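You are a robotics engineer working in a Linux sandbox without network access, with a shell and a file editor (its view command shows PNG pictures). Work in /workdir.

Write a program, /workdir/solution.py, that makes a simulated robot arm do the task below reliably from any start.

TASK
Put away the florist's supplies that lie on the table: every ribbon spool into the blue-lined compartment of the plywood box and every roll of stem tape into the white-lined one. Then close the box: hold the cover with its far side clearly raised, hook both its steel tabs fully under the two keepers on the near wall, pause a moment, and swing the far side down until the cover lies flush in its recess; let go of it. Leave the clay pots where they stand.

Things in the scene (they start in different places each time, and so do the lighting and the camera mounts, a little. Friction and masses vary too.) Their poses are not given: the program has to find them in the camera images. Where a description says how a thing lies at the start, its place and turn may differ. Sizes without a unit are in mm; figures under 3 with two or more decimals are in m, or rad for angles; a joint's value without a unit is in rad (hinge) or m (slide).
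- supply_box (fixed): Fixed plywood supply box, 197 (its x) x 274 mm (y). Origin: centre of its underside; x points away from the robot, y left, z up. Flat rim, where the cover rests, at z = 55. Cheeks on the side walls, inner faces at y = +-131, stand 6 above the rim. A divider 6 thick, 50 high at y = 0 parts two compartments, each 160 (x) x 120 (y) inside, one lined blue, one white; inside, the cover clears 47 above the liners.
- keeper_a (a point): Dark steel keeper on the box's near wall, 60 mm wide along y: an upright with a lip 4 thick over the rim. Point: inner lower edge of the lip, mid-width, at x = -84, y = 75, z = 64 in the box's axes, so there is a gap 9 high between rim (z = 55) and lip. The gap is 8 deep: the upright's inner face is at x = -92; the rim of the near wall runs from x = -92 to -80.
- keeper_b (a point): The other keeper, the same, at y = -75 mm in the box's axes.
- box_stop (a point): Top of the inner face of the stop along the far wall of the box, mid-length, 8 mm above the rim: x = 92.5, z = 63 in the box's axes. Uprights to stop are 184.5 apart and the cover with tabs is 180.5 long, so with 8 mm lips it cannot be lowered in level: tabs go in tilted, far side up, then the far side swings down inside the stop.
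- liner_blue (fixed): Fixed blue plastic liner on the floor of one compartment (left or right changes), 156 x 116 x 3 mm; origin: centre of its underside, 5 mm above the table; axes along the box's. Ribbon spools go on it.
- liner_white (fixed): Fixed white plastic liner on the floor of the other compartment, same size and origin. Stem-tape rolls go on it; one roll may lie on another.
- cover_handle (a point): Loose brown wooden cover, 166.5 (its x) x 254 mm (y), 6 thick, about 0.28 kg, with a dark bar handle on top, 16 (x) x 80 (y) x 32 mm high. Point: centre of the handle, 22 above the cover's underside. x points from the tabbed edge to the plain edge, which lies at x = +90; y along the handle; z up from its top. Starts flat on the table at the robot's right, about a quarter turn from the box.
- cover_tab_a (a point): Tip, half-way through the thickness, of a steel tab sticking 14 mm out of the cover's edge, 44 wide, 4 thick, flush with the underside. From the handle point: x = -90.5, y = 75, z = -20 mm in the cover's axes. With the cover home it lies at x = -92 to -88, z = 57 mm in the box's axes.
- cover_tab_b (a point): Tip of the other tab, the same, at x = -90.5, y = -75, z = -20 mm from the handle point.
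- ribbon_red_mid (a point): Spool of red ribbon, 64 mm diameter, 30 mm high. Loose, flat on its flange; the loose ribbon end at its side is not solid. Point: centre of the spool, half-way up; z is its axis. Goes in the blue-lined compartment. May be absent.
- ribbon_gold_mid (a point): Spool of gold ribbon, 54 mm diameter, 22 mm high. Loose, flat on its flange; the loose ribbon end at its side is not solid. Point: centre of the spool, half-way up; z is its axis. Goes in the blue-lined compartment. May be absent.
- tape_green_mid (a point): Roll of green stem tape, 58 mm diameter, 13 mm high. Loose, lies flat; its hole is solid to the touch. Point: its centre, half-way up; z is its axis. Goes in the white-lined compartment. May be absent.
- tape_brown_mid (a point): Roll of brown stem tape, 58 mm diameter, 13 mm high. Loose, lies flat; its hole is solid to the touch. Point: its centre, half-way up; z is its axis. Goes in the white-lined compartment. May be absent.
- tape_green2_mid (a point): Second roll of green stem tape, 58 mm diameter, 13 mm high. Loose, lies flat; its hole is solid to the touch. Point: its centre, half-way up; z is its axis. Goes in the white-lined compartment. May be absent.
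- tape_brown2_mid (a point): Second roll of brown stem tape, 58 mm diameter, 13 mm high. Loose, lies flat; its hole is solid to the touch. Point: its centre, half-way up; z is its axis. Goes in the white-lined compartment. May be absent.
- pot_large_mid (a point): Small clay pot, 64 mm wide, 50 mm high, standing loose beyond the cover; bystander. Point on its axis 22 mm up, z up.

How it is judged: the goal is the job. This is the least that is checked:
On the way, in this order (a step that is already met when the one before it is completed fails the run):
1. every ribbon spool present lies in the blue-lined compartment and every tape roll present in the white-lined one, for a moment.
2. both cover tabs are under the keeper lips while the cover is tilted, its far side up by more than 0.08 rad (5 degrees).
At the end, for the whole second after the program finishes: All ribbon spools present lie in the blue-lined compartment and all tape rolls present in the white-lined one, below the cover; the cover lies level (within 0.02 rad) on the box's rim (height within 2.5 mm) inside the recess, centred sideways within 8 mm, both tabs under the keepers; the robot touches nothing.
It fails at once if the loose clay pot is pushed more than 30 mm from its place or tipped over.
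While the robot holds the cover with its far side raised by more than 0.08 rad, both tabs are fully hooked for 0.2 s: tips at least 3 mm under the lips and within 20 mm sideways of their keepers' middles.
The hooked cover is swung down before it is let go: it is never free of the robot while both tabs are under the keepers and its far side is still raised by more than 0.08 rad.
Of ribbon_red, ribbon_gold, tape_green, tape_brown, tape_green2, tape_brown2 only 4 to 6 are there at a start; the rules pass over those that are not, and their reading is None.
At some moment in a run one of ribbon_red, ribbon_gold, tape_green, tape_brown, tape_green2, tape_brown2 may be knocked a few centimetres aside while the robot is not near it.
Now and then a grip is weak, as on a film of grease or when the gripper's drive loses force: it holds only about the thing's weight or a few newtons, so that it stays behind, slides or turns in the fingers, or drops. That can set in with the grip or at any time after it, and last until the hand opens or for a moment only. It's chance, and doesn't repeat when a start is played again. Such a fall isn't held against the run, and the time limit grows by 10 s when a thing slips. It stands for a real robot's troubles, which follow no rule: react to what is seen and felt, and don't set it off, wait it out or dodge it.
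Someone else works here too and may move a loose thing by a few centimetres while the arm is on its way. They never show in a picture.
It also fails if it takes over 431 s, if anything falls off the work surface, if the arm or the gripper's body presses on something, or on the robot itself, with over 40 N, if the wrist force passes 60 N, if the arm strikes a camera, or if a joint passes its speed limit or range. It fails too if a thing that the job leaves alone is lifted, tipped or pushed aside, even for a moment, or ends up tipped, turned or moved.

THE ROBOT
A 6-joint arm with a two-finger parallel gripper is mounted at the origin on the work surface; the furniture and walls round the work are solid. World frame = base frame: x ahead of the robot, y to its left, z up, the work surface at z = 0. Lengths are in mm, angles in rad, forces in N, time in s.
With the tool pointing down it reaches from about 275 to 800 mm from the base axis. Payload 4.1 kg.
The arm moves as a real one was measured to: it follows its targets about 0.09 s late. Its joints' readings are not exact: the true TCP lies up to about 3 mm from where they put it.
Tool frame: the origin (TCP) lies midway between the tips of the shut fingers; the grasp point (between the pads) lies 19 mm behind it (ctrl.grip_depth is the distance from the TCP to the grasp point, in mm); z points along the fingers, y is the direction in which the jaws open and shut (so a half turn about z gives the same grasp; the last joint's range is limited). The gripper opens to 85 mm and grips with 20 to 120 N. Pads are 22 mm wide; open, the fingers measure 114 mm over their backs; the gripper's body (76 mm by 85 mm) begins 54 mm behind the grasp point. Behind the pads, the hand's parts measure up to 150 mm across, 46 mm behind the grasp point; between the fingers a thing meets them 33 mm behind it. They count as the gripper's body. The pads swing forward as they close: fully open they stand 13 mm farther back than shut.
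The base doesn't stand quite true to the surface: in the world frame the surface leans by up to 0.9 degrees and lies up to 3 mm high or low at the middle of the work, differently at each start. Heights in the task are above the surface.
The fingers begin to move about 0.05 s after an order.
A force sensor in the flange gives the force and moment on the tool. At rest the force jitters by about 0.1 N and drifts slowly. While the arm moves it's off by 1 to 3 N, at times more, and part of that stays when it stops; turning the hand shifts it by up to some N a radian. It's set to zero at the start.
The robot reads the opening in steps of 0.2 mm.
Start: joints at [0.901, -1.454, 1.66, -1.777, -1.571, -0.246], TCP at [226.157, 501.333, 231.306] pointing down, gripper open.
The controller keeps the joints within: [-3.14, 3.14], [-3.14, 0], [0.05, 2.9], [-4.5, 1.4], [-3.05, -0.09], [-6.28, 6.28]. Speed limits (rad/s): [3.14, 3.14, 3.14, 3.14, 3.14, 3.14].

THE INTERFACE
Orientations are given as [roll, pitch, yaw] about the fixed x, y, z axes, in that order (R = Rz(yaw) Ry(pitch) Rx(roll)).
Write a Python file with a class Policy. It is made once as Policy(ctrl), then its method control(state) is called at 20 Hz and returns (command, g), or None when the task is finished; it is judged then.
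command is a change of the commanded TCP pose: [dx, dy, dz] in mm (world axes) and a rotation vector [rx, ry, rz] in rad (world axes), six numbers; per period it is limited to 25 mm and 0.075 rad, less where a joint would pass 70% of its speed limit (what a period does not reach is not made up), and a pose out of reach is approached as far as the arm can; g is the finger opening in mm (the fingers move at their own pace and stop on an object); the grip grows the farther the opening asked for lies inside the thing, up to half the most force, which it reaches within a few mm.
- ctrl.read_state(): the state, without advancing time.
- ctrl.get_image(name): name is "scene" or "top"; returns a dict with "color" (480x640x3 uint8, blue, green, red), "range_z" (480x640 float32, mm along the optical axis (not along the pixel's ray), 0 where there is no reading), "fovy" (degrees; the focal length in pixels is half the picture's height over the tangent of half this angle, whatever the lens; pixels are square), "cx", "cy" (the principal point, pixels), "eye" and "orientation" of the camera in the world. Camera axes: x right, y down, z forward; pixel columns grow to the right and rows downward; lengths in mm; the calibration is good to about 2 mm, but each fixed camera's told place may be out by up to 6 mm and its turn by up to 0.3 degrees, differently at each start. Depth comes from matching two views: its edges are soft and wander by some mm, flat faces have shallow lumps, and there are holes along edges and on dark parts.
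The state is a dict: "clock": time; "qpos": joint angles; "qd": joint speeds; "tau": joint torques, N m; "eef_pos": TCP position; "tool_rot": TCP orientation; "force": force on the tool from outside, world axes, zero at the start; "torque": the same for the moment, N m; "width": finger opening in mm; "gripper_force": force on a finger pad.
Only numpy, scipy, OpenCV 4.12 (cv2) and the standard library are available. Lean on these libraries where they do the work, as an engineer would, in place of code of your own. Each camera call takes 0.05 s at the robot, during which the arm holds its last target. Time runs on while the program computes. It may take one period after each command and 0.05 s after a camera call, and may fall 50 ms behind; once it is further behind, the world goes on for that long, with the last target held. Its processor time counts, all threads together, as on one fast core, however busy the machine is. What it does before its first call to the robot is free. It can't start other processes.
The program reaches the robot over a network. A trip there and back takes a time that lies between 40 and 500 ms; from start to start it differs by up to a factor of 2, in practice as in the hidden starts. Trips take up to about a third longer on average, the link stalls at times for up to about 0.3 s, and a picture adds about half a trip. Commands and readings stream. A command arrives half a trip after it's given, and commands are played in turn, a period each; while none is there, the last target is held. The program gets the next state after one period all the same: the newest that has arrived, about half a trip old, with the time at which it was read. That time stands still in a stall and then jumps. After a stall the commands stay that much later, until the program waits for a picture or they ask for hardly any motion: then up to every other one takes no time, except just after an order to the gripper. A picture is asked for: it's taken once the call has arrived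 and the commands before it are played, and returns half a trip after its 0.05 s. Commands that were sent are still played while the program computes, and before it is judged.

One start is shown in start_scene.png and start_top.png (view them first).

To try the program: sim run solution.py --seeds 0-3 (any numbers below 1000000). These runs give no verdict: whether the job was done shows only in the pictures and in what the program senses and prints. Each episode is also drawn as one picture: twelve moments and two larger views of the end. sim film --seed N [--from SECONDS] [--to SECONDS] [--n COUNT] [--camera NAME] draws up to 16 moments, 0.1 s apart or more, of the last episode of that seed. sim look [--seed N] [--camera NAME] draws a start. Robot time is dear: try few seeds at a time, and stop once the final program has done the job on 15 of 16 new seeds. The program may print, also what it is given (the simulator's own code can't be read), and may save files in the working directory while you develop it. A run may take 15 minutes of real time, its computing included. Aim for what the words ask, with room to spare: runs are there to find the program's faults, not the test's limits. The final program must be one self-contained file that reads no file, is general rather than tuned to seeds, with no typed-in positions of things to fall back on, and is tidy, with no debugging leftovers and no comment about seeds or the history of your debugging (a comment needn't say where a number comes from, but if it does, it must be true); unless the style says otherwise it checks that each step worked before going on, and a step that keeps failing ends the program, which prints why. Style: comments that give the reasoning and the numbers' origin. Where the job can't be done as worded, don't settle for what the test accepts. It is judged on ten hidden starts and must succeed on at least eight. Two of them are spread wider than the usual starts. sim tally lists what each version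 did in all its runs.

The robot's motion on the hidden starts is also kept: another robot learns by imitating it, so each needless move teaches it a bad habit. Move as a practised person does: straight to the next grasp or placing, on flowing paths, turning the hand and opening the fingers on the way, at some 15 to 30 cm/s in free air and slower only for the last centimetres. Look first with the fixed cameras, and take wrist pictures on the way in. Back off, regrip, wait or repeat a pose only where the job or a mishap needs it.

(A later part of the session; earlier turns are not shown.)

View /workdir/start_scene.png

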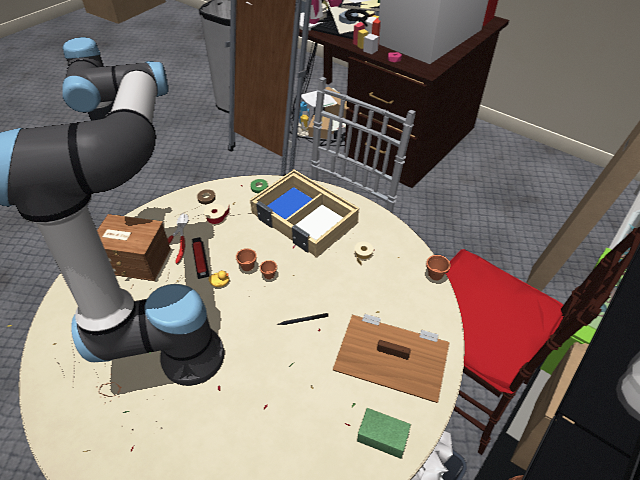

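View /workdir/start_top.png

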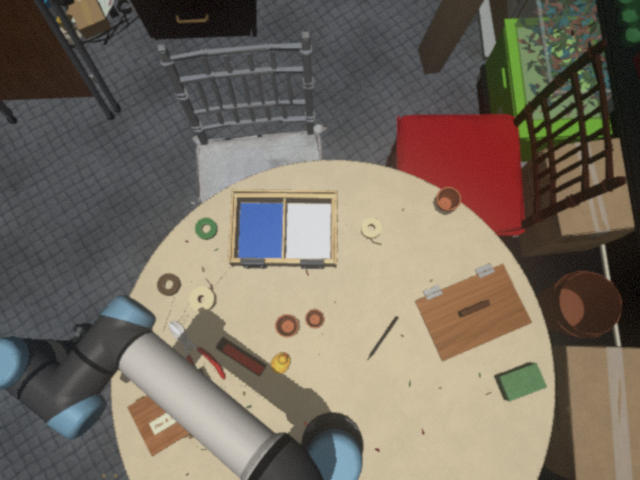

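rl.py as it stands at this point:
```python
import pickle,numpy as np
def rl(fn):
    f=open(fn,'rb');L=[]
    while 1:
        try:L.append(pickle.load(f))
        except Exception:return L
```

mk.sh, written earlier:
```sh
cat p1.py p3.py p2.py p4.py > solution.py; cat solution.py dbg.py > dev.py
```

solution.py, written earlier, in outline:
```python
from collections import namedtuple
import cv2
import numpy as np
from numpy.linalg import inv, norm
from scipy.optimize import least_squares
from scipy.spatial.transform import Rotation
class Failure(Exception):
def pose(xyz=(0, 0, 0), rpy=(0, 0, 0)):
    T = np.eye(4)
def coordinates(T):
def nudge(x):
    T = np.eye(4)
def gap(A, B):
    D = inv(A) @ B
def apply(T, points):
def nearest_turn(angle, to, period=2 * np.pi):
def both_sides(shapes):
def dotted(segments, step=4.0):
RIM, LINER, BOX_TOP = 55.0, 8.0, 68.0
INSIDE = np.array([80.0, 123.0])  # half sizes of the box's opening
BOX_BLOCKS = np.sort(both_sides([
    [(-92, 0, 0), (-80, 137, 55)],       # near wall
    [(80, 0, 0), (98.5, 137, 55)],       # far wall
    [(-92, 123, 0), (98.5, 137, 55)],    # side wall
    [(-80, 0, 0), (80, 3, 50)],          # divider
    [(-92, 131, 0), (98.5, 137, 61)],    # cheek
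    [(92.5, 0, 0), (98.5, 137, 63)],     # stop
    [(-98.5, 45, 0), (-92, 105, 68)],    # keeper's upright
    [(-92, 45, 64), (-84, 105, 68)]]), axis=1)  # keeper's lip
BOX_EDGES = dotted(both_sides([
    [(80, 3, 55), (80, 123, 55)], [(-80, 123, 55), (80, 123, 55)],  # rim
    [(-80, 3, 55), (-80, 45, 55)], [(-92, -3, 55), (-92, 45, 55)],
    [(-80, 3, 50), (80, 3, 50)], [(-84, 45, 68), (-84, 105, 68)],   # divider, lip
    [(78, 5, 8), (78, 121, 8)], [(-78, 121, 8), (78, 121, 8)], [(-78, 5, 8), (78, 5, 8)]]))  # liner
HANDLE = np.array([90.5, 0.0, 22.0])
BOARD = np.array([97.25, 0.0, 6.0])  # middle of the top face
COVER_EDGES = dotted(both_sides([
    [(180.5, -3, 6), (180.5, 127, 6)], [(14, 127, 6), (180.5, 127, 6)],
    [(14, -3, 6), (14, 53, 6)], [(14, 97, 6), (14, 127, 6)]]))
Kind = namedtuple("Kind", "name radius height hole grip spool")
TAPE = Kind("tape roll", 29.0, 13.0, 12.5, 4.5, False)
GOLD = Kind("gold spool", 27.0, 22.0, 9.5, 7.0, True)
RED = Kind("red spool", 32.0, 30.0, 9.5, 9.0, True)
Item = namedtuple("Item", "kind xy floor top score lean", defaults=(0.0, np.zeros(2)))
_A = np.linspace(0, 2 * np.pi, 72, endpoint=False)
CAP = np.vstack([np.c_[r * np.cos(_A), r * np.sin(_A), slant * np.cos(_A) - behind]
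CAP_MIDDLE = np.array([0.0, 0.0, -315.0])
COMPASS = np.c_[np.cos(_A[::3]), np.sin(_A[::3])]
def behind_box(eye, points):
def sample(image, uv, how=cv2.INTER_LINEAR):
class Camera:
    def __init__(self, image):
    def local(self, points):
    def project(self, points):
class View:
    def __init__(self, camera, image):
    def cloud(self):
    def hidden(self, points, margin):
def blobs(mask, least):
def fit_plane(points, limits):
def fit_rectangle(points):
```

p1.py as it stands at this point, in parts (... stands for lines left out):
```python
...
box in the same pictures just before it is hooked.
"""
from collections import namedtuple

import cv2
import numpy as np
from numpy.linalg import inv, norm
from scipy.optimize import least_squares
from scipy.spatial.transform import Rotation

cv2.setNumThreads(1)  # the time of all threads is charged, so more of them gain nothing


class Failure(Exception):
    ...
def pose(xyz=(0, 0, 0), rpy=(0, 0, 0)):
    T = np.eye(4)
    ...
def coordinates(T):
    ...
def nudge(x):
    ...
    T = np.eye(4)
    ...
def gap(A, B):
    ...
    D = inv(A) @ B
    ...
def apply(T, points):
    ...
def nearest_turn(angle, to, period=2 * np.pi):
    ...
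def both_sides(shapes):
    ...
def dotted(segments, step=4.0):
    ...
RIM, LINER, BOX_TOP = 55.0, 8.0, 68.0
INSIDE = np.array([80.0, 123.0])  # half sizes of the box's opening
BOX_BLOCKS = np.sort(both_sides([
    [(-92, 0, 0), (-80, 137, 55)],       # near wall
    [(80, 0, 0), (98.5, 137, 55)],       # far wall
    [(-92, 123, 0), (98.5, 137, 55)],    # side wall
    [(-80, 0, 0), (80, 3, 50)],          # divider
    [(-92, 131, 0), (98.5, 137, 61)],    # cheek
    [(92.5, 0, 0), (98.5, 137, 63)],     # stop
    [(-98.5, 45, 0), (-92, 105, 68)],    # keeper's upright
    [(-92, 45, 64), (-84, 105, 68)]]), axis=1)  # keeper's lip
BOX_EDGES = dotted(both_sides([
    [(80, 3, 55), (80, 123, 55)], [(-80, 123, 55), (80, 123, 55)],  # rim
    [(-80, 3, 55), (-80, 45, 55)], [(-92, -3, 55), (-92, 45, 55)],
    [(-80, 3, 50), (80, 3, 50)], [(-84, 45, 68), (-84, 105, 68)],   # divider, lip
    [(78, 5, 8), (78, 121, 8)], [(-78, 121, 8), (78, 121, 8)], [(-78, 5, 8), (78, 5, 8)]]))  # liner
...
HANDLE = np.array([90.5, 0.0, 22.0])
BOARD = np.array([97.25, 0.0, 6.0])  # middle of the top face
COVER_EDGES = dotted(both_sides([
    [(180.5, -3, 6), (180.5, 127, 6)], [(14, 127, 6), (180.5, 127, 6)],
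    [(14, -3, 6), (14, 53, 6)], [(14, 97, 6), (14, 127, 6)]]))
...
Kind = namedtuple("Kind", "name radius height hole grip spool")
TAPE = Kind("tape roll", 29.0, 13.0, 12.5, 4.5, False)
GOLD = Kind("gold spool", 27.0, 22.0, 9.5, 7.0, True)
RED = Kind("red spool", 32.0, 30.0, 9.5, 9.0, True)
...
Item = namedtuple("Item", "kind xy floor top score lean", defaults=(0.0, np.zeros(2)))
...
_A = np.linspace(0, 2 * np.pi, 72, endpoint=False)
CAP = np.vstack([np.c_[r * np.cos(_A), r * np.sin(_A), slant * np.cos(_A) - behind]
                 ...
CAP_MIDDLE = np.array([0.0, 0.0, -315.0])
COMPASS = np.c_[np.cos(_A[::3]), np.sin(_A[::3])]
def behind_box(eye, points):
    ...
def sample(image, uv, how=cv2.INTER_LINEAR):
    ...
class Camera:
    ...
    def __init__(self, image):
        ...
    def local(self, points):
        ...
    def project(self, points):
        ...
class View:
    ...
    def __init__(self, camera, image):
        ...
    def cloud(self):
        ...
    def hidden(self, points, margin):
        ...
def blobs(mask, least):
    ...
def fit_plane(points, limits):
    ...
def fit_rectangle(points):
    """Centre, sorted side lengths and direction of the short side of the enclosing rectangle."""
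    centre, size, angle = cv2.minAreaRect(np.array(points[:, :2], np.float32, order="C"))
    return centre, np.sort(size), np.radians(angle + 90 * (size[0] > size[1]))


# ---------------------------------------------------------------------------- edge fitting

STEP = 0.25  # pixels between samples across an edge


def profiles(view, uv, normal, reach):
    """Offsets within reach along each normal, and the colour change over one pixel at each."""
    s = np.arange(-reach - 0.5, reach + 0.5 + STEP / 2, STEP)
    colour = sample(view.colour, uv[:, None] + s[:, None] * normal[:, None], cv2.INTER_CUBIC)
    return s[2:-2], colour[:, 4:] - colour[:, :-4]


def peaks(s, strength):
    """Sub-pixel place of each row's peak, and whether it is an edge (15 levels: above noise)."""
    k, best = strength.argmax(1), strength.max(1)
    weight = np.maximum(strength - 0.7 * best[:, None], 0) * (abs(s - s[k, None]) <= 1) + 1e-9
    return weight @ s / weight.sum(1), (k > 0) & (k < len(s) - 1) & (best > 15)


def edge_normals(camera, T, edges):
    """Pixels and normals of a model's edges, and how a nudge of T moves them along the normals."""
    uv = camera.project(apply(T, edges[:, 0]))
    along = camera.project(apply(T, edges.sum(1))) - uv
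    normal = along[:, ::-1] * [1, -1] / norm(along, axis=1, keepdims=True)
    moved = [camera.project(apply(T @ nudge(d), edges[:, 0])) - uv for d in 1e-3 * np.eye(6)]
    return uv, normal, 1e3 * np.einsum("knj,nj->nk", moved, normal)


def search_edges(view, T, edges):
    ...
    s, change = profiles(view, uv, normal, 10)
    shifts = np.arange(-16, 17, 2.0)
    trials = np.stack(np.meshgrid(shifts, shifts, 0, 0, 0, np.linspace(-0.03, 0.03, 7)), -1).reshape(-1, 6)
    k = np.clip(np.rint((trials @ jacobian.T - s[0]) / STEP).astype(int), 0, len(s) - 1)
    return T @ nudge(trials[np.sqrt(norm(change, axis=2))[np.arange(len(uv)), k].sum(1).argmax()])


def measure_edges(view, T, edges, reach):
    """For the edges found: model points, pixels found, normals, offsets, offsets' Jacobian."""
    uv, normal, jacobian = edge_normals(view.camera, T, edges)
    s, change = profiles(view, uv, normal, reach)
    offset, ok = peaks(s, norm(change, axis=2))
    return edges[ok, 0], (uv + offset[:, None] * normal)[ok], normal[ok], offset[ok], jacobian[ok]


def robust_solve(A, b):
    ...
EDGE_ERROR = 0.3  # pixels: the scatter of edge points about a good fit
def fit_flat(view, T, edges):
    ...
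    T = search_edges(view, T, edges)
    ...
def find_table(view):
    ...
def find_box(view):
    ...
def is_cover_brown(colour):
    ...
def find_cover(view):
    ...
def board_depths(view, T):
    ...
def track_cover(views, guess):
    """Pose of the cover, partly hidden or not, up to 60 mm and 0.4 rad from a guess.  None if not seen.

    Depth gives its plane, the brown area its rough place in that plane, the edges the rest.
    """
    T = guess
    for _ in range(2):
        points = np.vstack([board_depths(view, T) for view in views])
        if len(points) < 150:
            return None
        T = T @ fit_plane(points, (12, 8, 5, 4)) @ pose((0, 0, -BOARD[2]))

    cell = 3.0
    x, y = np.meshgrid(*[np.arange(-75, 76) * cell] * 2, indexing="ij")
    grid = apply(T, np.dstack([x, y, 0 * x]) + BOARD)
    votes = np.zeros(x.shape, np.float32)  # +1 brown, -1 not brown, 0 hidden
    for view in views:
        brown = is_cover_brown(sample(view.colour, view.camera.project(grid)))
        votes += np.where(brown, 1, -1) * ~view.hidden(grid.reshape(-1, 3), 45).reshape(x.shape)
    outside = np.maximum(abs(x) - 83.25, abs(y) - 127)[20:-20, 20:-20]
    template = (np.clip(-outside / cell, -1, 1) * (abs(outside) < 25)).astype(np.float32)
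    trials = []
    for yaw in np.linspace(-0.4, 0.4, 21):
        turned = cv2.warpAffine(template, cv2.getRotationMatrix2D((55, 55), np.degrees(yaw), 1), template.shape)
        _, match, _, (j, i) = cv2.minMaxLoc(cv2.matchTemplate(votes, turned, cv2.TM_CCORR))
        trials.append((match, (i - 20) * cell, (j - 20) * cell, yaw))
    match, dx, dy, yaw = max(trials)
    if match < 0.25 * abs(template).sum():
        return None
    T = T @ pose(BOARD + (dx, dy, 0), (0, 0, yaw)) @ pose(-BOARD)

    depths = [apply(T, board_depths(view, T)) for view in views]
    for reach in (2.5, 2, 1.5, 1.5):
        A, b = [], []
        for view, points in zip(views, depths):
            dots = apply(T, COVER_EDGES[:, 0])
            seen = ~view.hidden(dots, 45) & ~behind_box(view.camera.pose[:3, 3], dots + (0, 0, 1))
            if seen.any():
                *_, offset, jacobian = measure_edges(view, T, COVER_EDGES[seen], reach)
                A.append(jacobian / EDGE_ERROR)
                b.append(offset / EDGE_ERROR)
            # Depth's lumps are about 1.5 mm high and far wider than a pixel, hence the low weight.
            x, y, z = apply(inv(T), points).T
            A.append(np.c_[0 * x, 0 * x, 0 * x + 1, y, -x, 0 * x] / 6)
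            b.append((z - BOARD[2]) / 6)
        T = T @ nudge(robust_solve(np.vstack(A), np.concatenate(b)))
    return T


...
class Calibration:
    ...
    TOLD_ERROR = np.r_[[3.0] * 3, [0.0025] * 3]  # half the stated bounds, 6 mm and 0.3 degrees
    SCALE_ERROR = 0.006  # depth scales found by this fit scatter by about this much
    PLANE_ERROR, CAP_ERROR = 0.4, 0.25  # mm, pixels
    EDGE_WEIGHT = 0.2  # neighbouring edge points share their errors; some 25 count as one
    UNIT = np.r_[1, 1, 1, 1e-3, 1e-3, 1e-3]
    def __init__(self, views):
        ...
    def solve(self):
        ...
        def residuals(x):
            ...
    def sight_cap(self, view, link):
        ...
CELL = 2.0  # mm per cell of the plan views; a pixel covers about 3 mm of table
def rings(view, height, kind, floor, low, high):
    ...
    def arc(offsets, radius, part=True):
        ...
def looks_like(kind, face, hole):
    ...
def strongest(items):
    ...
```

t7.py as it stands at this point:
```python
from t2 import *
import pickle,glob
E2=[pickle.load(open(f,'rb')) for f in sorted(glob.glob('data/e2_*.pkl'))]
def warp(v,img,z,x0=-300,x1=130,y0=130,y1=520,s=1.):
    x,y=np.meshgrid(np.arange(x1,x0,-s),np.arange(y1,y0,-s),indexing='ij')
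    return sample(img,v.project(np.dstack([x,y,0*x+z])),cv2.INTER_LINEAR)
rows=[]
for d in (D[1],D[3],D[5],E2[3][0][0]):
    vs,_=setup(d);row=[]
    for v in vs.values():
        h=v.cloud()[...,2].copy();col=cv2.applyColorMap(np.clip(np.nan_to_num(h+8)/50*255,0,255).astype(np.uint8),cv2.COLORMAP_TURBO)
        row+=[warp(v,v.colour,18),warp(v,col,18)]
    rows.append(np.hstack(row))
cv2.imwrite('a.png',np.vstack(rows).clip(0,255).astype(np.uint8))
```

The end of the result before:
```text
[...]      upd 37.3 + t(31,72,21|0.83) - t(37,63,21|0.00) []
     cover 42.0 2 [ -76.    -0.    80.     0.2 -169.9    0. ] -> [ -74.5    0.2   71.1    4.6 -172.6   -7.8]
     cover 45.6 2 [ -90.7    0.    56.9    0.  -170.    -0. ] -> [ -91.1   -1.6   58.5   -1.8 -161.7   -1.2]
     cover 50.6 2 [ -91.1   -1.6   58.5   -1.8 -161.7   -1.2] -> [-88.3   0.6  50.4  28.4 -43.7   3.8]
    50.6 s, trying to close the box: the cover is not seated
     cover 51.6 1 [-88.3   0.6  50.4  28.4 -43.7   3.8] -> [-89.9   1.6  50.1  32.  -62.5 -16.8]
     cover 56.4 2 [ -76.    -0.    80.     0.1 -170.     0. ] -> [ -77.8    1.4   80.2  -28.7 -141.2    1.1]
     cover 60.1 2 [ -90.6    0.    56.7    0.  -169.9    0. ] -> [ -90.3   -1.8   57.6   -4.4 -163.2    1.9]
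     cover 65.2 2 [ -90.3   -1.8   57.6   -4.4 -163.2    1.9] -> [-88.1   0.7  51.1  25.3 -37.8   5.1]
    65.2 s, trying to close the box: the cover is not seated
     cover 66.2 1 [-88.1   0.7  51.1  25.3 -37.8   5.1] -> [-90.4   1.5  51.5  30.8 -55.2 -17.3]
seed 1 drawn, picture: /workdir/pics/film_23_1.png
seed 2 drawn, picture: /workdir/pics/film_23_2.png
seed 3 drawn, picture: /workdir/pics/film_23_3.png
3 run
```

```bash
cd /workdir; cat > lg.py <<'E'
from rl import *
import sys
np.set_printoptions(precision=1,suppress=True,linewidth=200)
L=[x for x in rl(sys.argv[1]) if x[0]=='tick'];a,b=map(float,sys.argv[2:4]);n=int(sys.argv[4]) if len(sys.argv)>4 else 2
from solution import *
for x in [x for x in L if a<=x[1]['clock']<=b][::n]:
    s=x[1];print('%.2f'%s['clock'],'cmd',x[2][:3],'at',apply(inv(x[4]),s['eef_pos']),'F',s['force'],'g %.1f w %.1f gf %.0f'%(x[3],s['width'],s['gripper_force']))
E
python3 lg.py data/r_749031208.pkl 5.3 7.2; echo; python3 lg.py data/r_749031208.pkl 10 12; echo; python3 lg.py data/r_748892860.pkl 45 47.6; sim film --seed 2 --from 5 --to 13 --n 12
```

View /workdir/pics/film_23_3.png

```text
5.30 cmd [-188.6  427.4   -0.3] at [-188.8  427.2   42.1] F [-2.1 -0.8 -0.7] g 52.0 w 80.1 gf 0
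5.40 cmd [-188.6  427.4   -0.3] at [-188.5  427.5   27.3] F [-1.5 -0.3  0.1] g 52.0 w 80.1 gf 0
5.49 cmd [-188.6  427.4   -0.3] at [-188.7  427.3   14.6] F [-1.9 -0.8 -0.2] g 52.0 w 80.1 gf 0
6.17 cmd [-188.6  427.4    1.2] at [-188.3  427.7    0.3] F [-3.2 -1.6  9.8] g 52.0 w 54.1 gf 61
6.25 cmd [-188.6  427.4    9.2] at [-188.3  427.7    0.3] F [-3.1 -1.8  9.3] g 52.0 w 54.1 gf 61
6.36 cmd [-188.6  427.4   25.2] at [-188.3  427.7    0.3] F [-3.2 -1.8  9.3] g 52.0 w 54.1 gf 61
6.45 cmd [-188.1  426.6   48.9] at [-188.3  427.7    0.3] F [-3.3 -1.7  9.7] g 52.0 w 54.1 gf 61
6.55 cmd [-183.7  419.5   72.9] at [-188.4  427.7    0.3] F [-1.8 -0.6  6.7] g 52.0 w 54.1 gf 62
6.67 cmd [-176.9  408.5   85.4] at [-188.7  427.2    2.4] F [-1.8 -1.2 -1.8] g 52.0 w 53.9 gf 63
6.77 cmd [-171.4  399.5   90.5] at [-188.8  427.1   11.3] F [-0.  -0.8 -2.3] g 52.0 w 53.9 gf 63
6.86 cmd [-169.1  395.9   92. ] at [-188.8  427.2   26.6] F [-1.1 -0.3 -1.2] g 52.0 w 53.9 gf 63
6.92 cmd [-169.1  395.9   92. ] at [-188.4  426.7   41.6] F [-1.4 -0.4 -0.3] g 66.0 w 53.9 gf 63
7.06 cmd [-169.1  395.9   92. ] at [-183.   418.9   72.6] F [-1.4 -0.5  0.6] g 66.0 w 53.9 gf 63
7.15 cmd [-169.4  396.3   92.2] at [-177.4  409.7   84.5] F [-0.6 -0.8  1. ] g 66.0 w 53.9 gf 63

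10.02 cmd [-170.4  392.8    2.2] at [-169.5  394.3   74.7] F [-2.2 -1.3  0.4] g 80.0 w 80.1 gf 0
10.16 cmd [-170.4  392.8   -0.3] at [-170.   393.3   66.7] F [-2.  -0.6  1. ] g 80.0 w 80.1 gf 0
10.27 cmd [-170.4  392.8   -0.3] at [-170.2  393.1   50.4] F [-1.4 -1.2  0.5] g 52.0 w 80.1 gf 0
10.38 cmd [-170.4  392.8   -0.3] at [-170.4  392.8   29.5] F [-2.5 -1.3 -0.3] g 52.0 w 80.1 gf 0
10.46 cmd [-170.4  392.8   -0. ] at [-170.5  392.7   16.9] F [-2.1 -0.7 -0.5] g 52.0 w 80.1 gf 0
11.20 cmd [-170.4  392.8    4.2] at [-170.   393.1    0.4] F [-3.  -2.1 10.6] g 52.0 w 54.1 gf 61
11.26 cmd [-170.4  392.8   16.2] at [-170.1  393.1    0.4] F [-2.9 -2.4 10.5] g 52.0 w 54.1 gf 61
11.37 cmd [-170.4  392.8   36.2] at [-170.   393.1    0.4] F [-2.8 -2.4 10.5] g 52.0 w 54.1 gf 61
11.50 cmd [-168.4  389.6   61.7] at [-170.   393.1    0.4] F [-2.8 -2.3  9.6] g 52.0 w 54.1 gf 61
11.60 cmd [-163.4  381.8   77.7] at [-170.3  392.9    1. ] F [-1.6 -0.9 -1.6] g 52.0 w 53.9 gf 63
11.68 cmd [-159.1  374.9   85. ] at [-170.6  392.6    4.5] F [-2.3 -1.6 -1.9] g 52.0 w 53.9 gf 63
11.77 cmd [-157.4  372.1   87.3] at [-170.6  392.6   14.8] F [-1.6 -0.6 -0.9] g 52.0 w 53.9 gf 63
11.91 cmd [-157.4  372.1   87.3] at [-170.   392.    43.7] F [-1.9 -0.2 -0.6] g 66.0 w 53.9 gf 63
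12.00 cmd [-157.4  372.1   87.3] at [-167.   387.9   65. ] F [-1.6 -1.1  1.2] g 66.0 w 53.9 gf 63

45.00 cmd [-190.8 -280.2   13. ] at [-190.8 -280.2   34.2] F [ 1.   0.4 -0.4] g 10.0 w 50.0 gf 0
45.08 cmd [-190.8 -280.2   13. ] at [-190.8 -280.2   26.6] F [-0.3  0.9 -0. ] g 10.0 w 50.0 gf 0
46.01 cmd [-190.8 -280.    14.3] at [-190.8 -280.    12.7] F [1.2 0.5 0.4] g 10.0 w 15.8 gf 7
46.12 cmd [-190.8 -280.    22.2] at [-190.8 -280.    12.7] F [1.3 0.2 0.4] g 10.0 w 15.8 gf 7
46.22 cmd [-190.8 -280.    38.2] at [-190.8 -280.    12.7] F [1.2 0.7 0.6] g 10.0 w 15.8 gf 7
46.32 cmd [-190.8 -280.    61.9] at [-190.8 -280.    12.7] F [1.3 0.3 0. ] g 10.0 w 15.8 gf 7
46.42 cmd [-189.9 -278.7   88.5] at [-190.8 -279.9   13.3] F [ 1.4  0.7 -0.9] g 10.0 w 15.8 gf 6
46.51 cmd [-186.5 -274.   107.8] at [-190.8 -279.9   16.3] F [-0.   0.6  0.1] g 10.0 w 15.8 gf 6
46.62 cmd [-180.7 -265.7  118. ] at [-190.9 -279.7   21.6] F [ 0.7 -0.4 -1.9] g 10.0 w 15.8 gf 5
46.73 cmd [-173.2 -255.2  119.7] at [-190.9 -279.8   38. ] F [ 1.  -0.1 -1.9] g 10.0 w 15.6 gf 6
46.76 cmd [-166.1 -245.3  119.7] at [-190.9 -279.8   44.9] F [ 1.   0.3 -1.4] g 10.0 w 11.9 gf 0
46.90 cmd [-161.4 -238.6  119.7] at [-190.1 -279.2   80.7] F [ 0.2  0.4 -0.2] g 10.0 w 10.0 gf 0
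47.02 cmd [-158.9 -235.1  119.7] at [-186.3 -274.2  106.5] F [-0.4  0.2  1.6] g 10.0 w 10.0 gf 0
47.10 cmd [-158.5 -234.6  119.7] at [-182.2 -268.5  115.3] F [0.3 0.4 0.4] g 45.0 w 10.0 gf 0
47.21 cmd [-158.5 -234.6  119.7] at [-174.6 -257.6  119.6] F [-0.7 -0.1  0.7] g 45.0 w 10.0 gf 0
47.29 cmd [-158.5 -234.6  121.3] at [-168.6 -248.9  119.8] F [-0.5 -0.6  1.1] g 45.0 w 10.0 gf 0
47.42 cmd [-158.3 -234.8  129.2] at [-161.7 -239.1  119.7] F [-0.2 -0.8  0.7] g 45.0 w 10.0 gf 0
47.52 cmd [-158.1 -235.1  144.7] at [-159.3 -235.7  119.7] F [-0.1 -0.3  0.4] g 45.0 w 10.0 gf 0
picture: /workdir/pics/part_0_2.png
```

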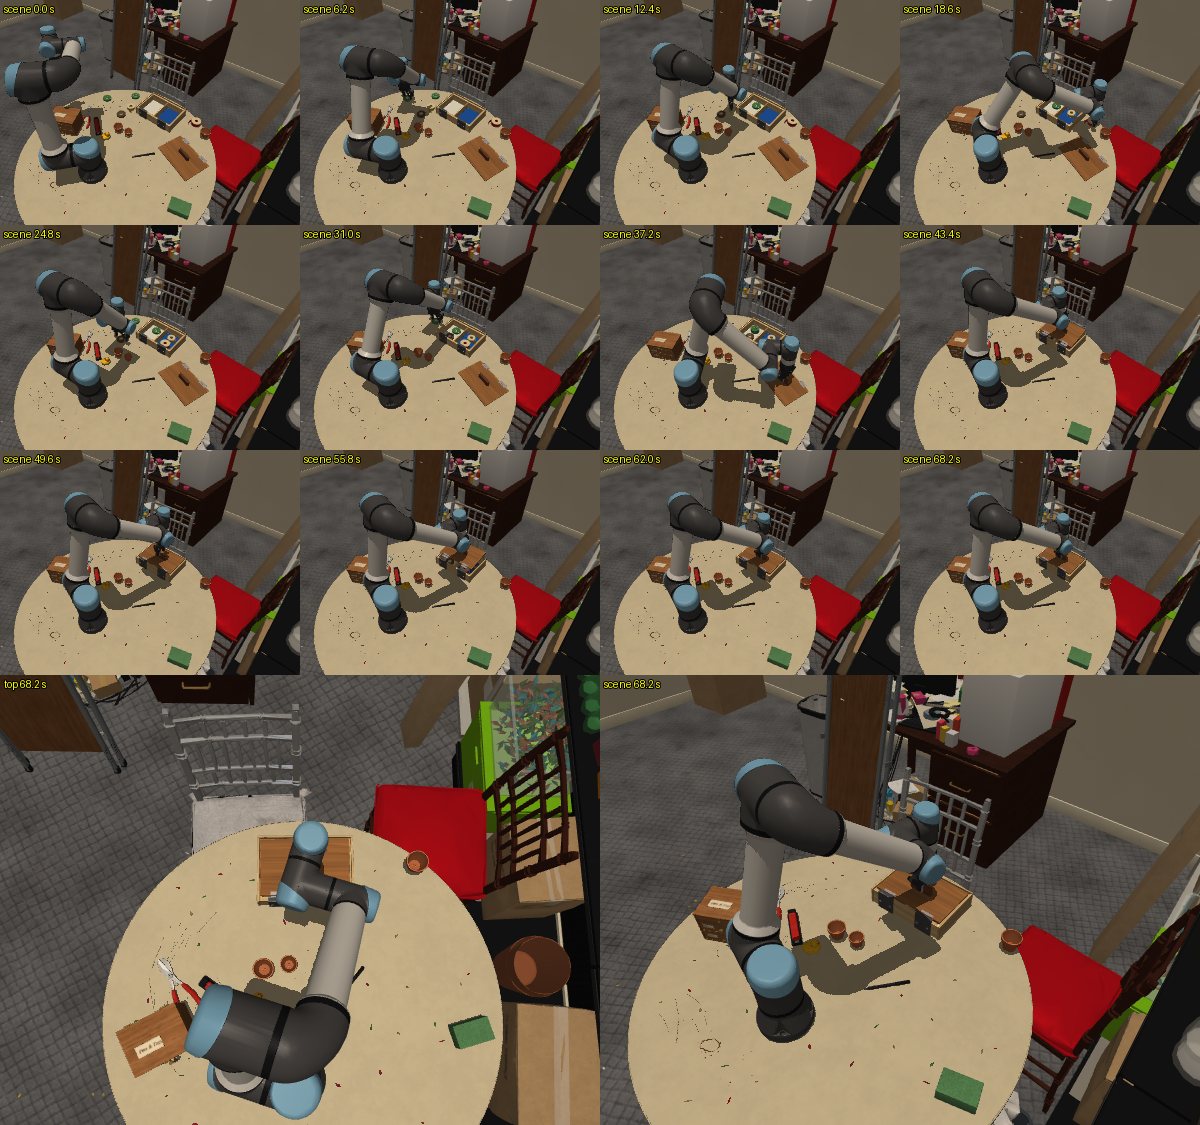

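```bash
cd /workdir; cat > t11.py <<'E'
from rl import *
from solution import *
import sys
np.set_printoptions(precision=1,suppress=True,linewidth=200)
def replay(fn):
    L=rl(fn);I=[x for x in L if x[0]=='img'];vs=[View(Camera(x[2]),x[2]) for x in I[:2]];cal=Calibration(vs);out=[]
    for _,n,im,st in I[1:]:
        v=View(cal.cameras[n=='scene'],im);cal.sight_cap(v,pose(st['eef_pos'],st['tool_rot'])@pose(rpy=(0,0,-st['qpos'][5])));out.append((st['clock'],n,v))
    cal.solve();return cal,out,L
if __name__=='__main__':
  rows=[]
  for fn,ts in(('data/r_748891320.pkl',((42.0,(-75,0,71,0,-.17,0)),(45.6,(-90.7,0,57,0,-.17,0)),(50.6,(-90.5,0,55,0,0,0)))),):
    cal,V,L=replay(fn)
    for t,g in ts:
        vs=[v for tt,n,v in V if t-1.2<tt<t+.3][-2:];T=track_cover(vs,pose(g[:3],g[3:]));print(coordinates(T)*[1,1,1,1e3,1e3,1e3]);row=[]
        for v in vs:
            c=v.camera.project(np.array([0,0,50.])).round();im=cv2.resize(cv2.getRectSubPix(v.colour,(141,101),tuple(c)),None,fx=6,fy=6,interpolation=cv2.INTER_CUBIC)
            for p in (v.camera.project(apply(T,COVER_EDGES[::2,0]))-c+[70,50])*6+2.5: cv2.circle(im,tuple(p.round().astype(int)),1,(255,0,0),-1)
            row.append(im)
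        rows.append(np.hstack(row))
  cv2.imwrite('a.png',np.vstack(rows).clip(0,255).astype(np.uint8))
  for fn in('data/r_748891320.pkl','data/r_748892860.pkl'):
    s='';last=None
    for x in rl(fn):
        if x[0]=='tick':
            k=(round(x[1]['gripper_force']/6),round(x[3]))
            if k!=last and x[1]['gripper_force']>0:s+=' %.1f:g%.1f/w%.1f/%.0fN'%(x[1]['clock'],x[3],x[1]['width'],x[1]['gripper_force'])
            last=k
    print(s)
E
python3 t11.py
```

View /workdir/a.png

```text
[ -74.5    0.3   71.1    4.8 -173.5   -8.1]
[ -91.1   -1.6   58.5   -2.  -161.7   -1.5]
[-88.4   0.7  50.3  28.  -44.6   2.4]
 5.8:g52.0/w54.2/61N 6.3:g52.0/w54.2/63N 7.9:g54.6/w54.2/63N 8.2:g65.0/w54.2/63N 8.3:g65.0/w54.7/48N 8.6:g65.0/w56.3/10N 12.2:g48.0/w51.9/61N 14.1:g52.3/w51.7/62N 14.4:g61.0/w51.7/62N 14.5:g61.0/w52.4/43N 14.8:g61.0/w53.0/23N 19.2:g58.0/w62.2/66N 20.9:g62.6/w62.2/65N 21.2:g71.0/w62.2/65N 21.3:g71.0/w62.4/55N 21.3:g71.0/w62.7/43N 25.3:g52.0/w54.7/61N 25.7:g52.0/w54.6/63N 26.7:g55.1/w54.6/63N 27.0:g65.0/w54.6/63N 27.1:g65.0/w54.7/62N 27.1:g65.0/w55.3/46N 27.4:g65.0/w56.8/7N 30.7:g52.0/w54.7/62N 31.1:g52.0/w54.7/63N 32.0:g55.1/w54.7/63N 32.4:g65.0/w54.7/63N 32.4:g65.0/w54.9/54N 32.5:g65.0/w55.3/46N 37.5:g10.0/w15.0/61N 39.2:g10.0/w15.5/23N 39.2:g10.0/w14.5/64N 44.8:g14.4/w14.5/64N 46.1:g14.4/w14.6/60N 48.8:g45.0/w14.6/60N 53.2:g10.0/w15.3/58N 59.2:g14.9/w15.0/58N 60.6:g14.9/w15.1/52N 63.4:g45.0/w15.1/55N 63.8:g45.0/w16.5/7N
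 6.4:g58.0/w62.2/65N 7.7:g58.0/w62.6/53N 7.7:g58.0/w63.2/22N 7.8:g58.0/w63.4/16N 7.9:g58.0/w63.4/15N 8.6:g62.6/w63.4/15N 8.9:g71.0/w63.4/15N 9.2:g71.0/w62.7/42N 13.1:g52.0/w54.9/63N 13.6:g52.0/w54.9/63N 15.0:g55.3/w54.9/63N 15.3:g65.0/w54.9/63N 15.5:g65.0/w55.4/49N 15.8:g65.0/w56.1/30N 19.2:g52.0/w54.7/62N 19.7:g52.0/w54.6/63N 20.8:g55.1/w54.6/63N 21.1:g65.0/w54.6/63N 21.3:g65.0/w55.3/45N 21.3:g65.0/w55.3/45N 21.5:g65.0/w55.9/28N 24.9:g52.0/w54.7/61N 25.4:g52.0/w54.6/63N 26.2:g55.1/w54.6/63N 26.6:g65.0/w54.6/63N 26.7:g65.0/w55.3/45N 26.7:g65.0/w55.3/45N 27.0:g65.0/w56.8/7N 31.7:g48.0/w51.9/62N 33.8:g52.3/w51.9/62N 34.1:g61.0/w51.9/62N 34.3:g61.0/w52.4/43N 38.8:g52.0/w54.7/62N 39.2:g52.0/w54.6/63N 40.6:g55.1/w54.6/63N 40.9:g65.0/w54.6/63N 41.0:g65.0/w55.1/49N 41.1:g65.0/w55.3/45N 41.4:g65.0/w55.9/28N 46.0:g10.0/w15.8/7N 52.7:g10.0/w15.6/20N 53.3:g10.0/w15.6/12N 53.4:g10.0/w15.0/16N 59.4:g10.0/w15.0/60N 66.7:g14.9/w15.0/60N 68.3:g14.9/w15.1/52N 71.2:g45.0/w15.1/54N
```

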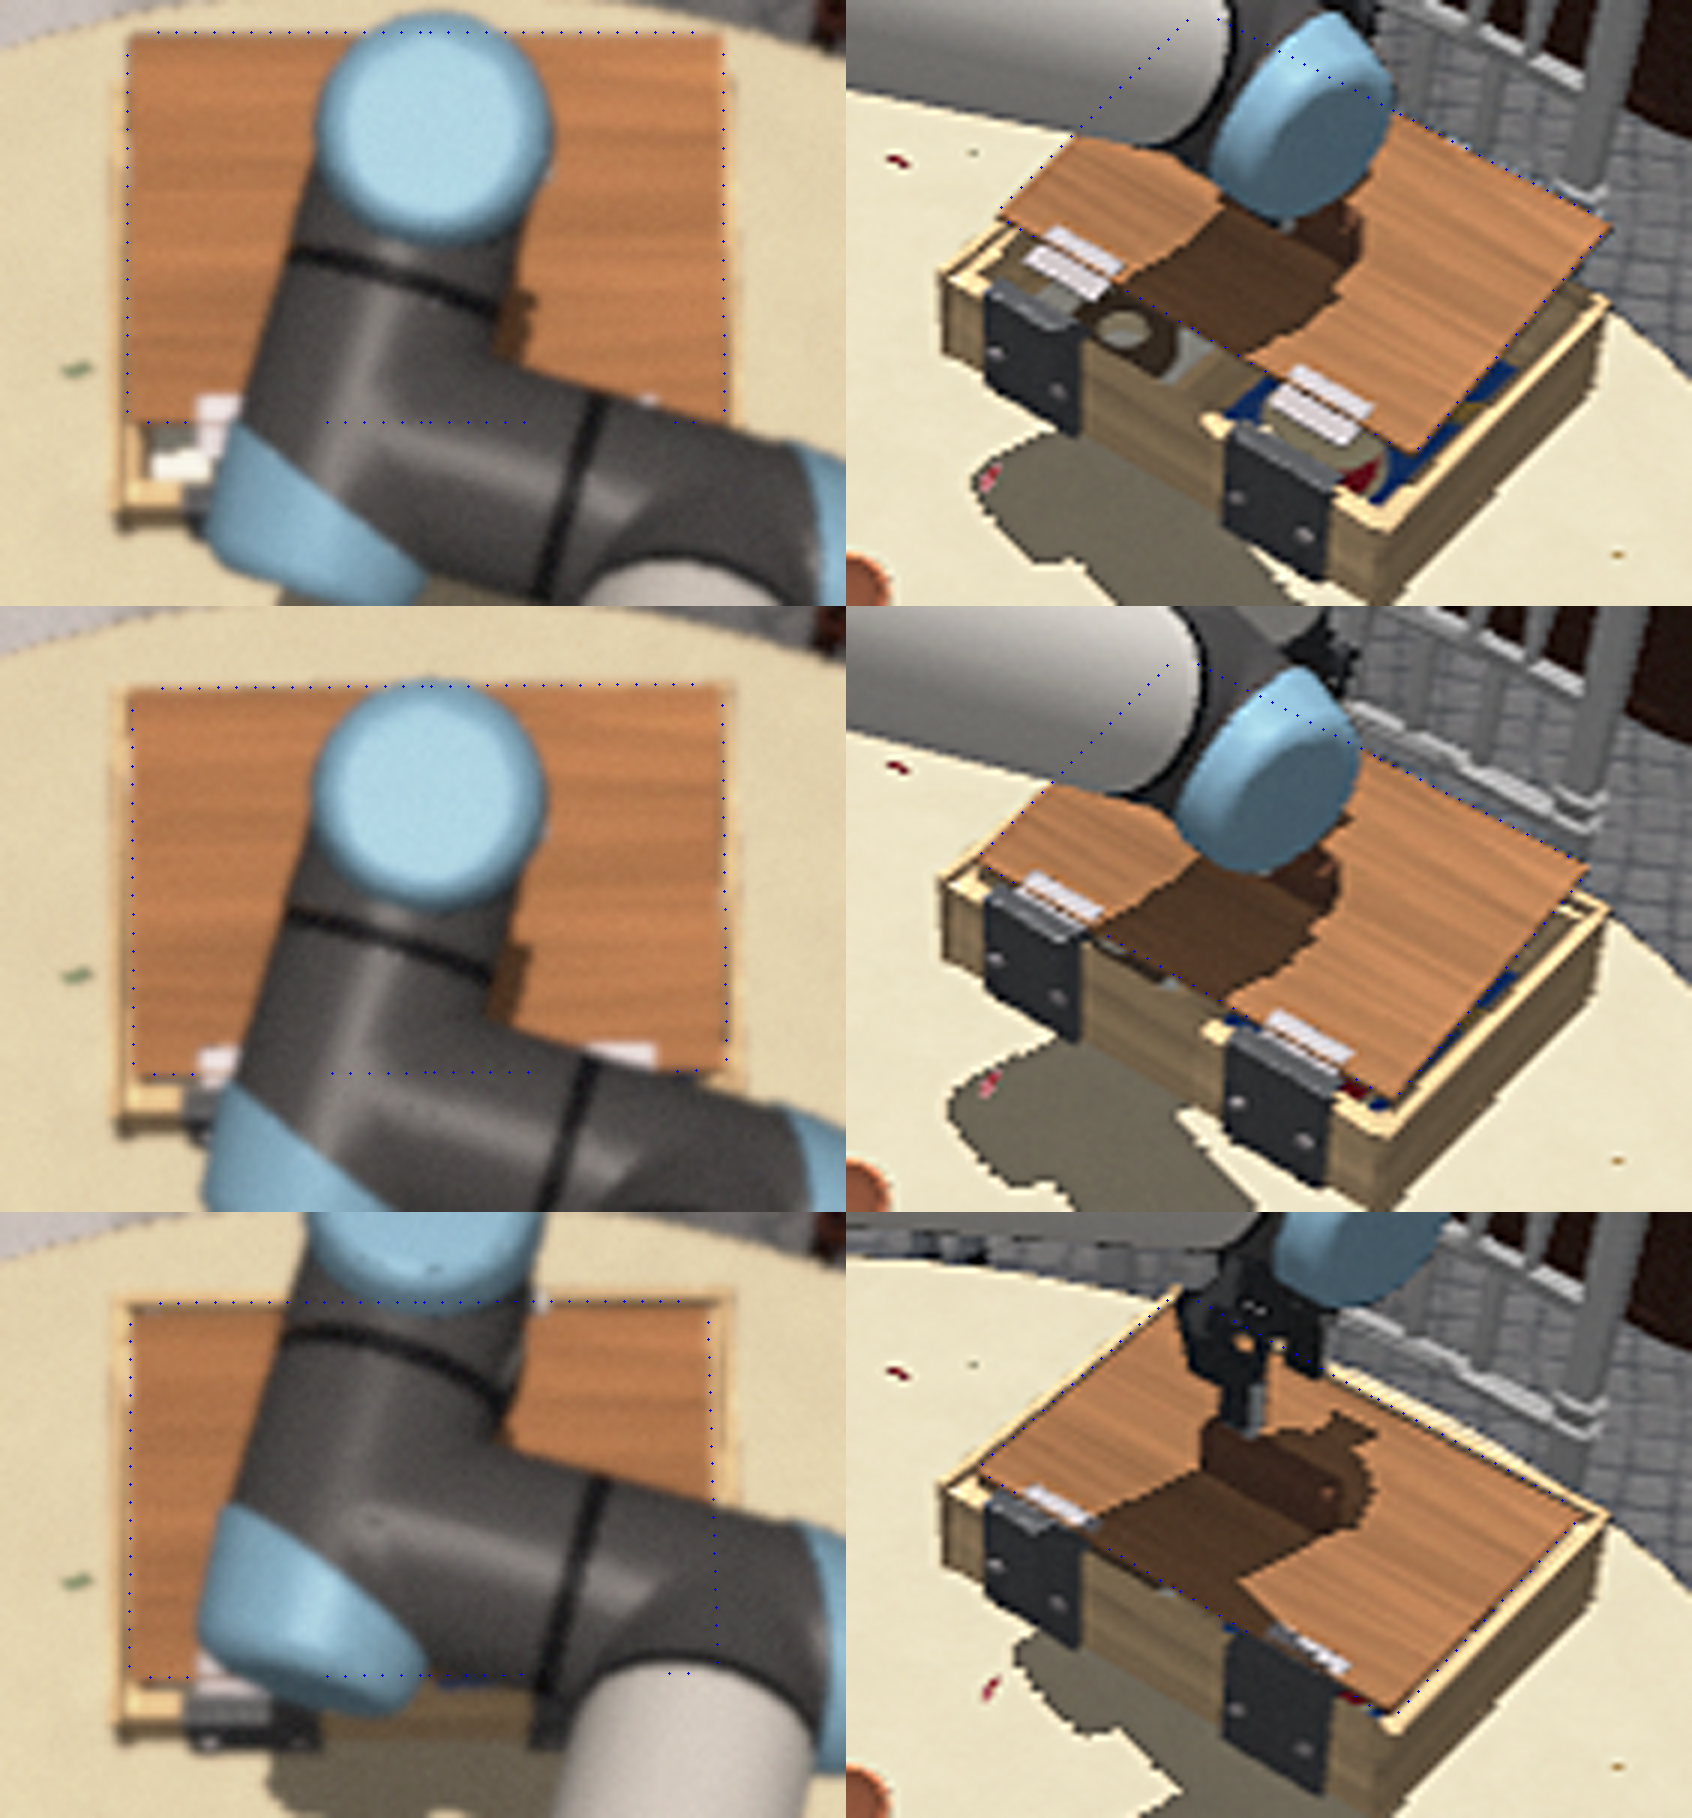

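```bash
cd /workdir; python3 - <<'E'
s=open('p1.py').read()
s=s.replace('''def peaks(s, strength):
    """Sub-pixel place of each row's peak, and whether it is an edge (15 levels: above noise)."""
    k, best = strength.argmax(1), strength.max(1)
''','''def peaks(s, strength, first=False):
    """Sub-pixel place of each row's highest (or first clear) peak, and whether it is an edge at all."""
    k = strength.argmax(1)
    if first:
        summit = strength == maximum_filter1d(strength, 5, axis=1)
        summit[:, 0] = False
        k = (summit & (strength > FIRST * strength.max(1, keepdims=True))).argmax(1)
    best = strength[np.arange(len(k)), k]
''')
s=s.replace("(abs(s - s[k, None]) <= 1) + 1e-9","(abs(s - s[k, None]) <= 0.5) + 1e-9").replace("(best > 15)","(best > 15)  # noise is under 15")
s=s.replace("from scipy.optimize","from scipy.ndimage import maximum_filter1d\nfrom scipy.optimize")
s=s.replace("STEP = 0.25 ","FIRST=0.33\nSTEP = 0.25 ")
s=s.replace('''    moved = [camera''','''    normal *= np.sign(((uv - camera.project(apply(T, edges[:, 0].mean(0)))) * normal).sum(1, keepdims=True))  # outward
    moved = [camera''')
s=s.replace("def measure_edges(view, T, edges, reach):","def measure_edges(view, T, edges, reach, first=False):").replace("peaks(s, norm(change, axis=2))","peaks(s, norm(change, axis=2), first)")
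s=s.replace("measure_edges(view, T, COVER_EDGES[seen], reach)","(x[ok_] for x in (0,))")
s=s.replace('''                *_, offset, jacobian = (x[ok_] for x in (0,))''','''                *_, offset, jacobian = measure_edges(view, T, COVER_EDGES[seen], reach, first=True)''')
s=s.replace("camera.project(apply(T, edges[:, 0].mean(0)))","camera.project(apply(T, BOARD))")
open('p1.py','w').write(s)
E
sh mk.sh; cat > t12.py <<'E'
from t11 import *
import solution as S,pickle,glob
E2=[pickle.load(open(f,'rb')) for f in sorted(glob.glob('data/e2_*.pkl'))]
cases=[]
for fn,ts in(('data/r_748891320.pkl',((42.0,(-75,0,71,0,-.17,0)),(45.6,(-90.7,0,57,0,-.17,0)),(50.6,(-90.5,0,55,0,0,0)),(56.4,(-76,0,80,0,-.17,0)),(60.1,(-90.7,0,57,0,-.17,0)),(65.2,(-90.5,0,55,0,0,0)))),('data/r_748892860.pkl',((63.9,(-76,0,80,0,-.17,0)),(67.8,(-90.7,0,57,0,-.17,0))))):
    cal,V,L=replay(fn)
    for t,g in ts: cases.append(([v for tt,n,v in V if t-1.2<tt<t+.3][-2:],pose(g[:3],g[3:]),np.eye(4)))
for pics,_ in E2[:4]:
    vs=[View(Camera(pics[0][n]),pics[0][n]) for n in('top','scene')];cal=Calibration(vs)
    cases.append(([View(cal.cameras[1],pics[6]['scene'])],cal.cover,cal.cover));cases.append((vs,cal.cover,cal.cover))
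R=[]
for S.FIRST in(.99,.45,.3,.2):
    R.append([coordinates(inv(r)@track_cover(vs,g))*[1,1,1,1e3,1e3,1e3] for vs,g,r in cases])
for row in zip(*R):print(' |'.join(''.join('%6.1f'%v for v in x[:3])+''.join('%5.0f'%v for v in x[3:]) for x in row))
E
python3 t12.py
```

```text
 -74.5   0.2  71.1    5 -173   -8 | -74.5   0.3  71.3    5 -169   -9 | -74.6  -0.2  71.6    4 -167   -7 | -74.6  -0.4  71.9    4 -164   -6
 -91.2  -1.7  58.5   -2 -161   -2 | -91.2  -1.4  58.6   -5 -161   -3 | -91.2  -1.3  58.4   -6 -162   -3 | -91.1  -1.2  58.4   -6 -162   -4
 -88.4   0.7  50.3   28  -44    2 | -90.3   5.1  51.0   14  -37  -24 | -90.5   3.9  51.7   -9  -19  -21 | -90.9   3.3  52.4  -11  -13  -16
 -77.7   1.4  80.2  -29 -141    1 | -77.7   1.4  80.5  -28 -139    0 | -77.6   1.4  80.9  -28 -136    1 | -77.6   1.4  81.0  -28 -134    1
 -90.3  -1.8  57.7   -4 -163    2 | -90.3  -1.5  58.0   -9 -160    1 | -90.3  -1.5  58.0   -9 -160    1 | -90.2  -1.4  58.3   -9 -156    1
 -88.2   0.6  51.1   26  -39    5 | -90.4   5.0  51.6   14  -33  -24 | -90.3   4.2  52.7   -9  -12  -22 | -92.3   1.8  54.8  -15    2   -3
 -76.0   0.2  80.4   11 -166   -2 | -76.0   0.2  80.6   11 -164   -3 | -76.0   0.2  80.6   11 -164   -3 | -76.0   0.2  81.0   11 -160   -2
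 -90.7  -1.8  56.6   -2 -168    1 | -90.6   1.1  56.2   -7 -172   -6 | -90.7   0.7  56.6   -9 -169   -5 | -90.6   0.6  56.9  -11 -166   -6
  -1.4   0.1   0.5   -8   15    8 |  -3.1   0.9  -1.6  -13   -3   -2 |  -3.4   0.6  -2.1  -13   -8    2 |  -3.7  -0.1  -2.9  -12  -16    8
  -0.4   0.2   1.3    9   18   -2 |  -1.3  -0.1  -0.5    9   -3    1 |  -2.7  -0.1  -2.1    7  -16    1 |  -2.8   0.1  -2.2    8  -16   -1
  -0.1   0.4   1.2    3   15   -2 |  -1.7   0.3  -1.1    1   -6   -1 |  -2.2   0.3  -1.7    1  -11   -1 |  -2.2   0.2  -1.8   -0  -12   -0
  -0.3   0.1   0.9    5   15   -1 |  -0.5   0.1   0.0    5    3   -1 |  -0.8   0.0  -0.8    5   -9   -1 |  -0.8   0.1  -0.9    5  -10   -1
  -0.5   0.2   0.5   -0   10   -2 |  -1.9  -0.7  -1.6    1  -10    7 |  -2.7  -0.7  -2.7    1  -18    3 |  -2.9  -0.8  -2.9    9  -19   -2
  -0.4  -0.1   0.1   -2    8    1 |  -0.9  -0.1  -1.3   -2  -10    1 |  -1.1  -0.3  -1.8   -0  -16    1 |  -1.1  -0.3  -1.7    2  -17    0
  -0.8  -0.0   0.5    0   14    1 |  -3.0  -0.2  -2.6   -1  -16    3 |  -3.0  -0.2  -2.7   -2  -16    3 |  -3.0  -0.2  -2.7   -2  -16    3
  -0.3   0.0   0.4    5   10   -0 |  -0.9  -0.0  -1.2    5  -13   -0 |  -1.0  -0.0  -1.4    5  -15   -0 |  -1.0   0.0  -1.5    5  -16   -1
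```

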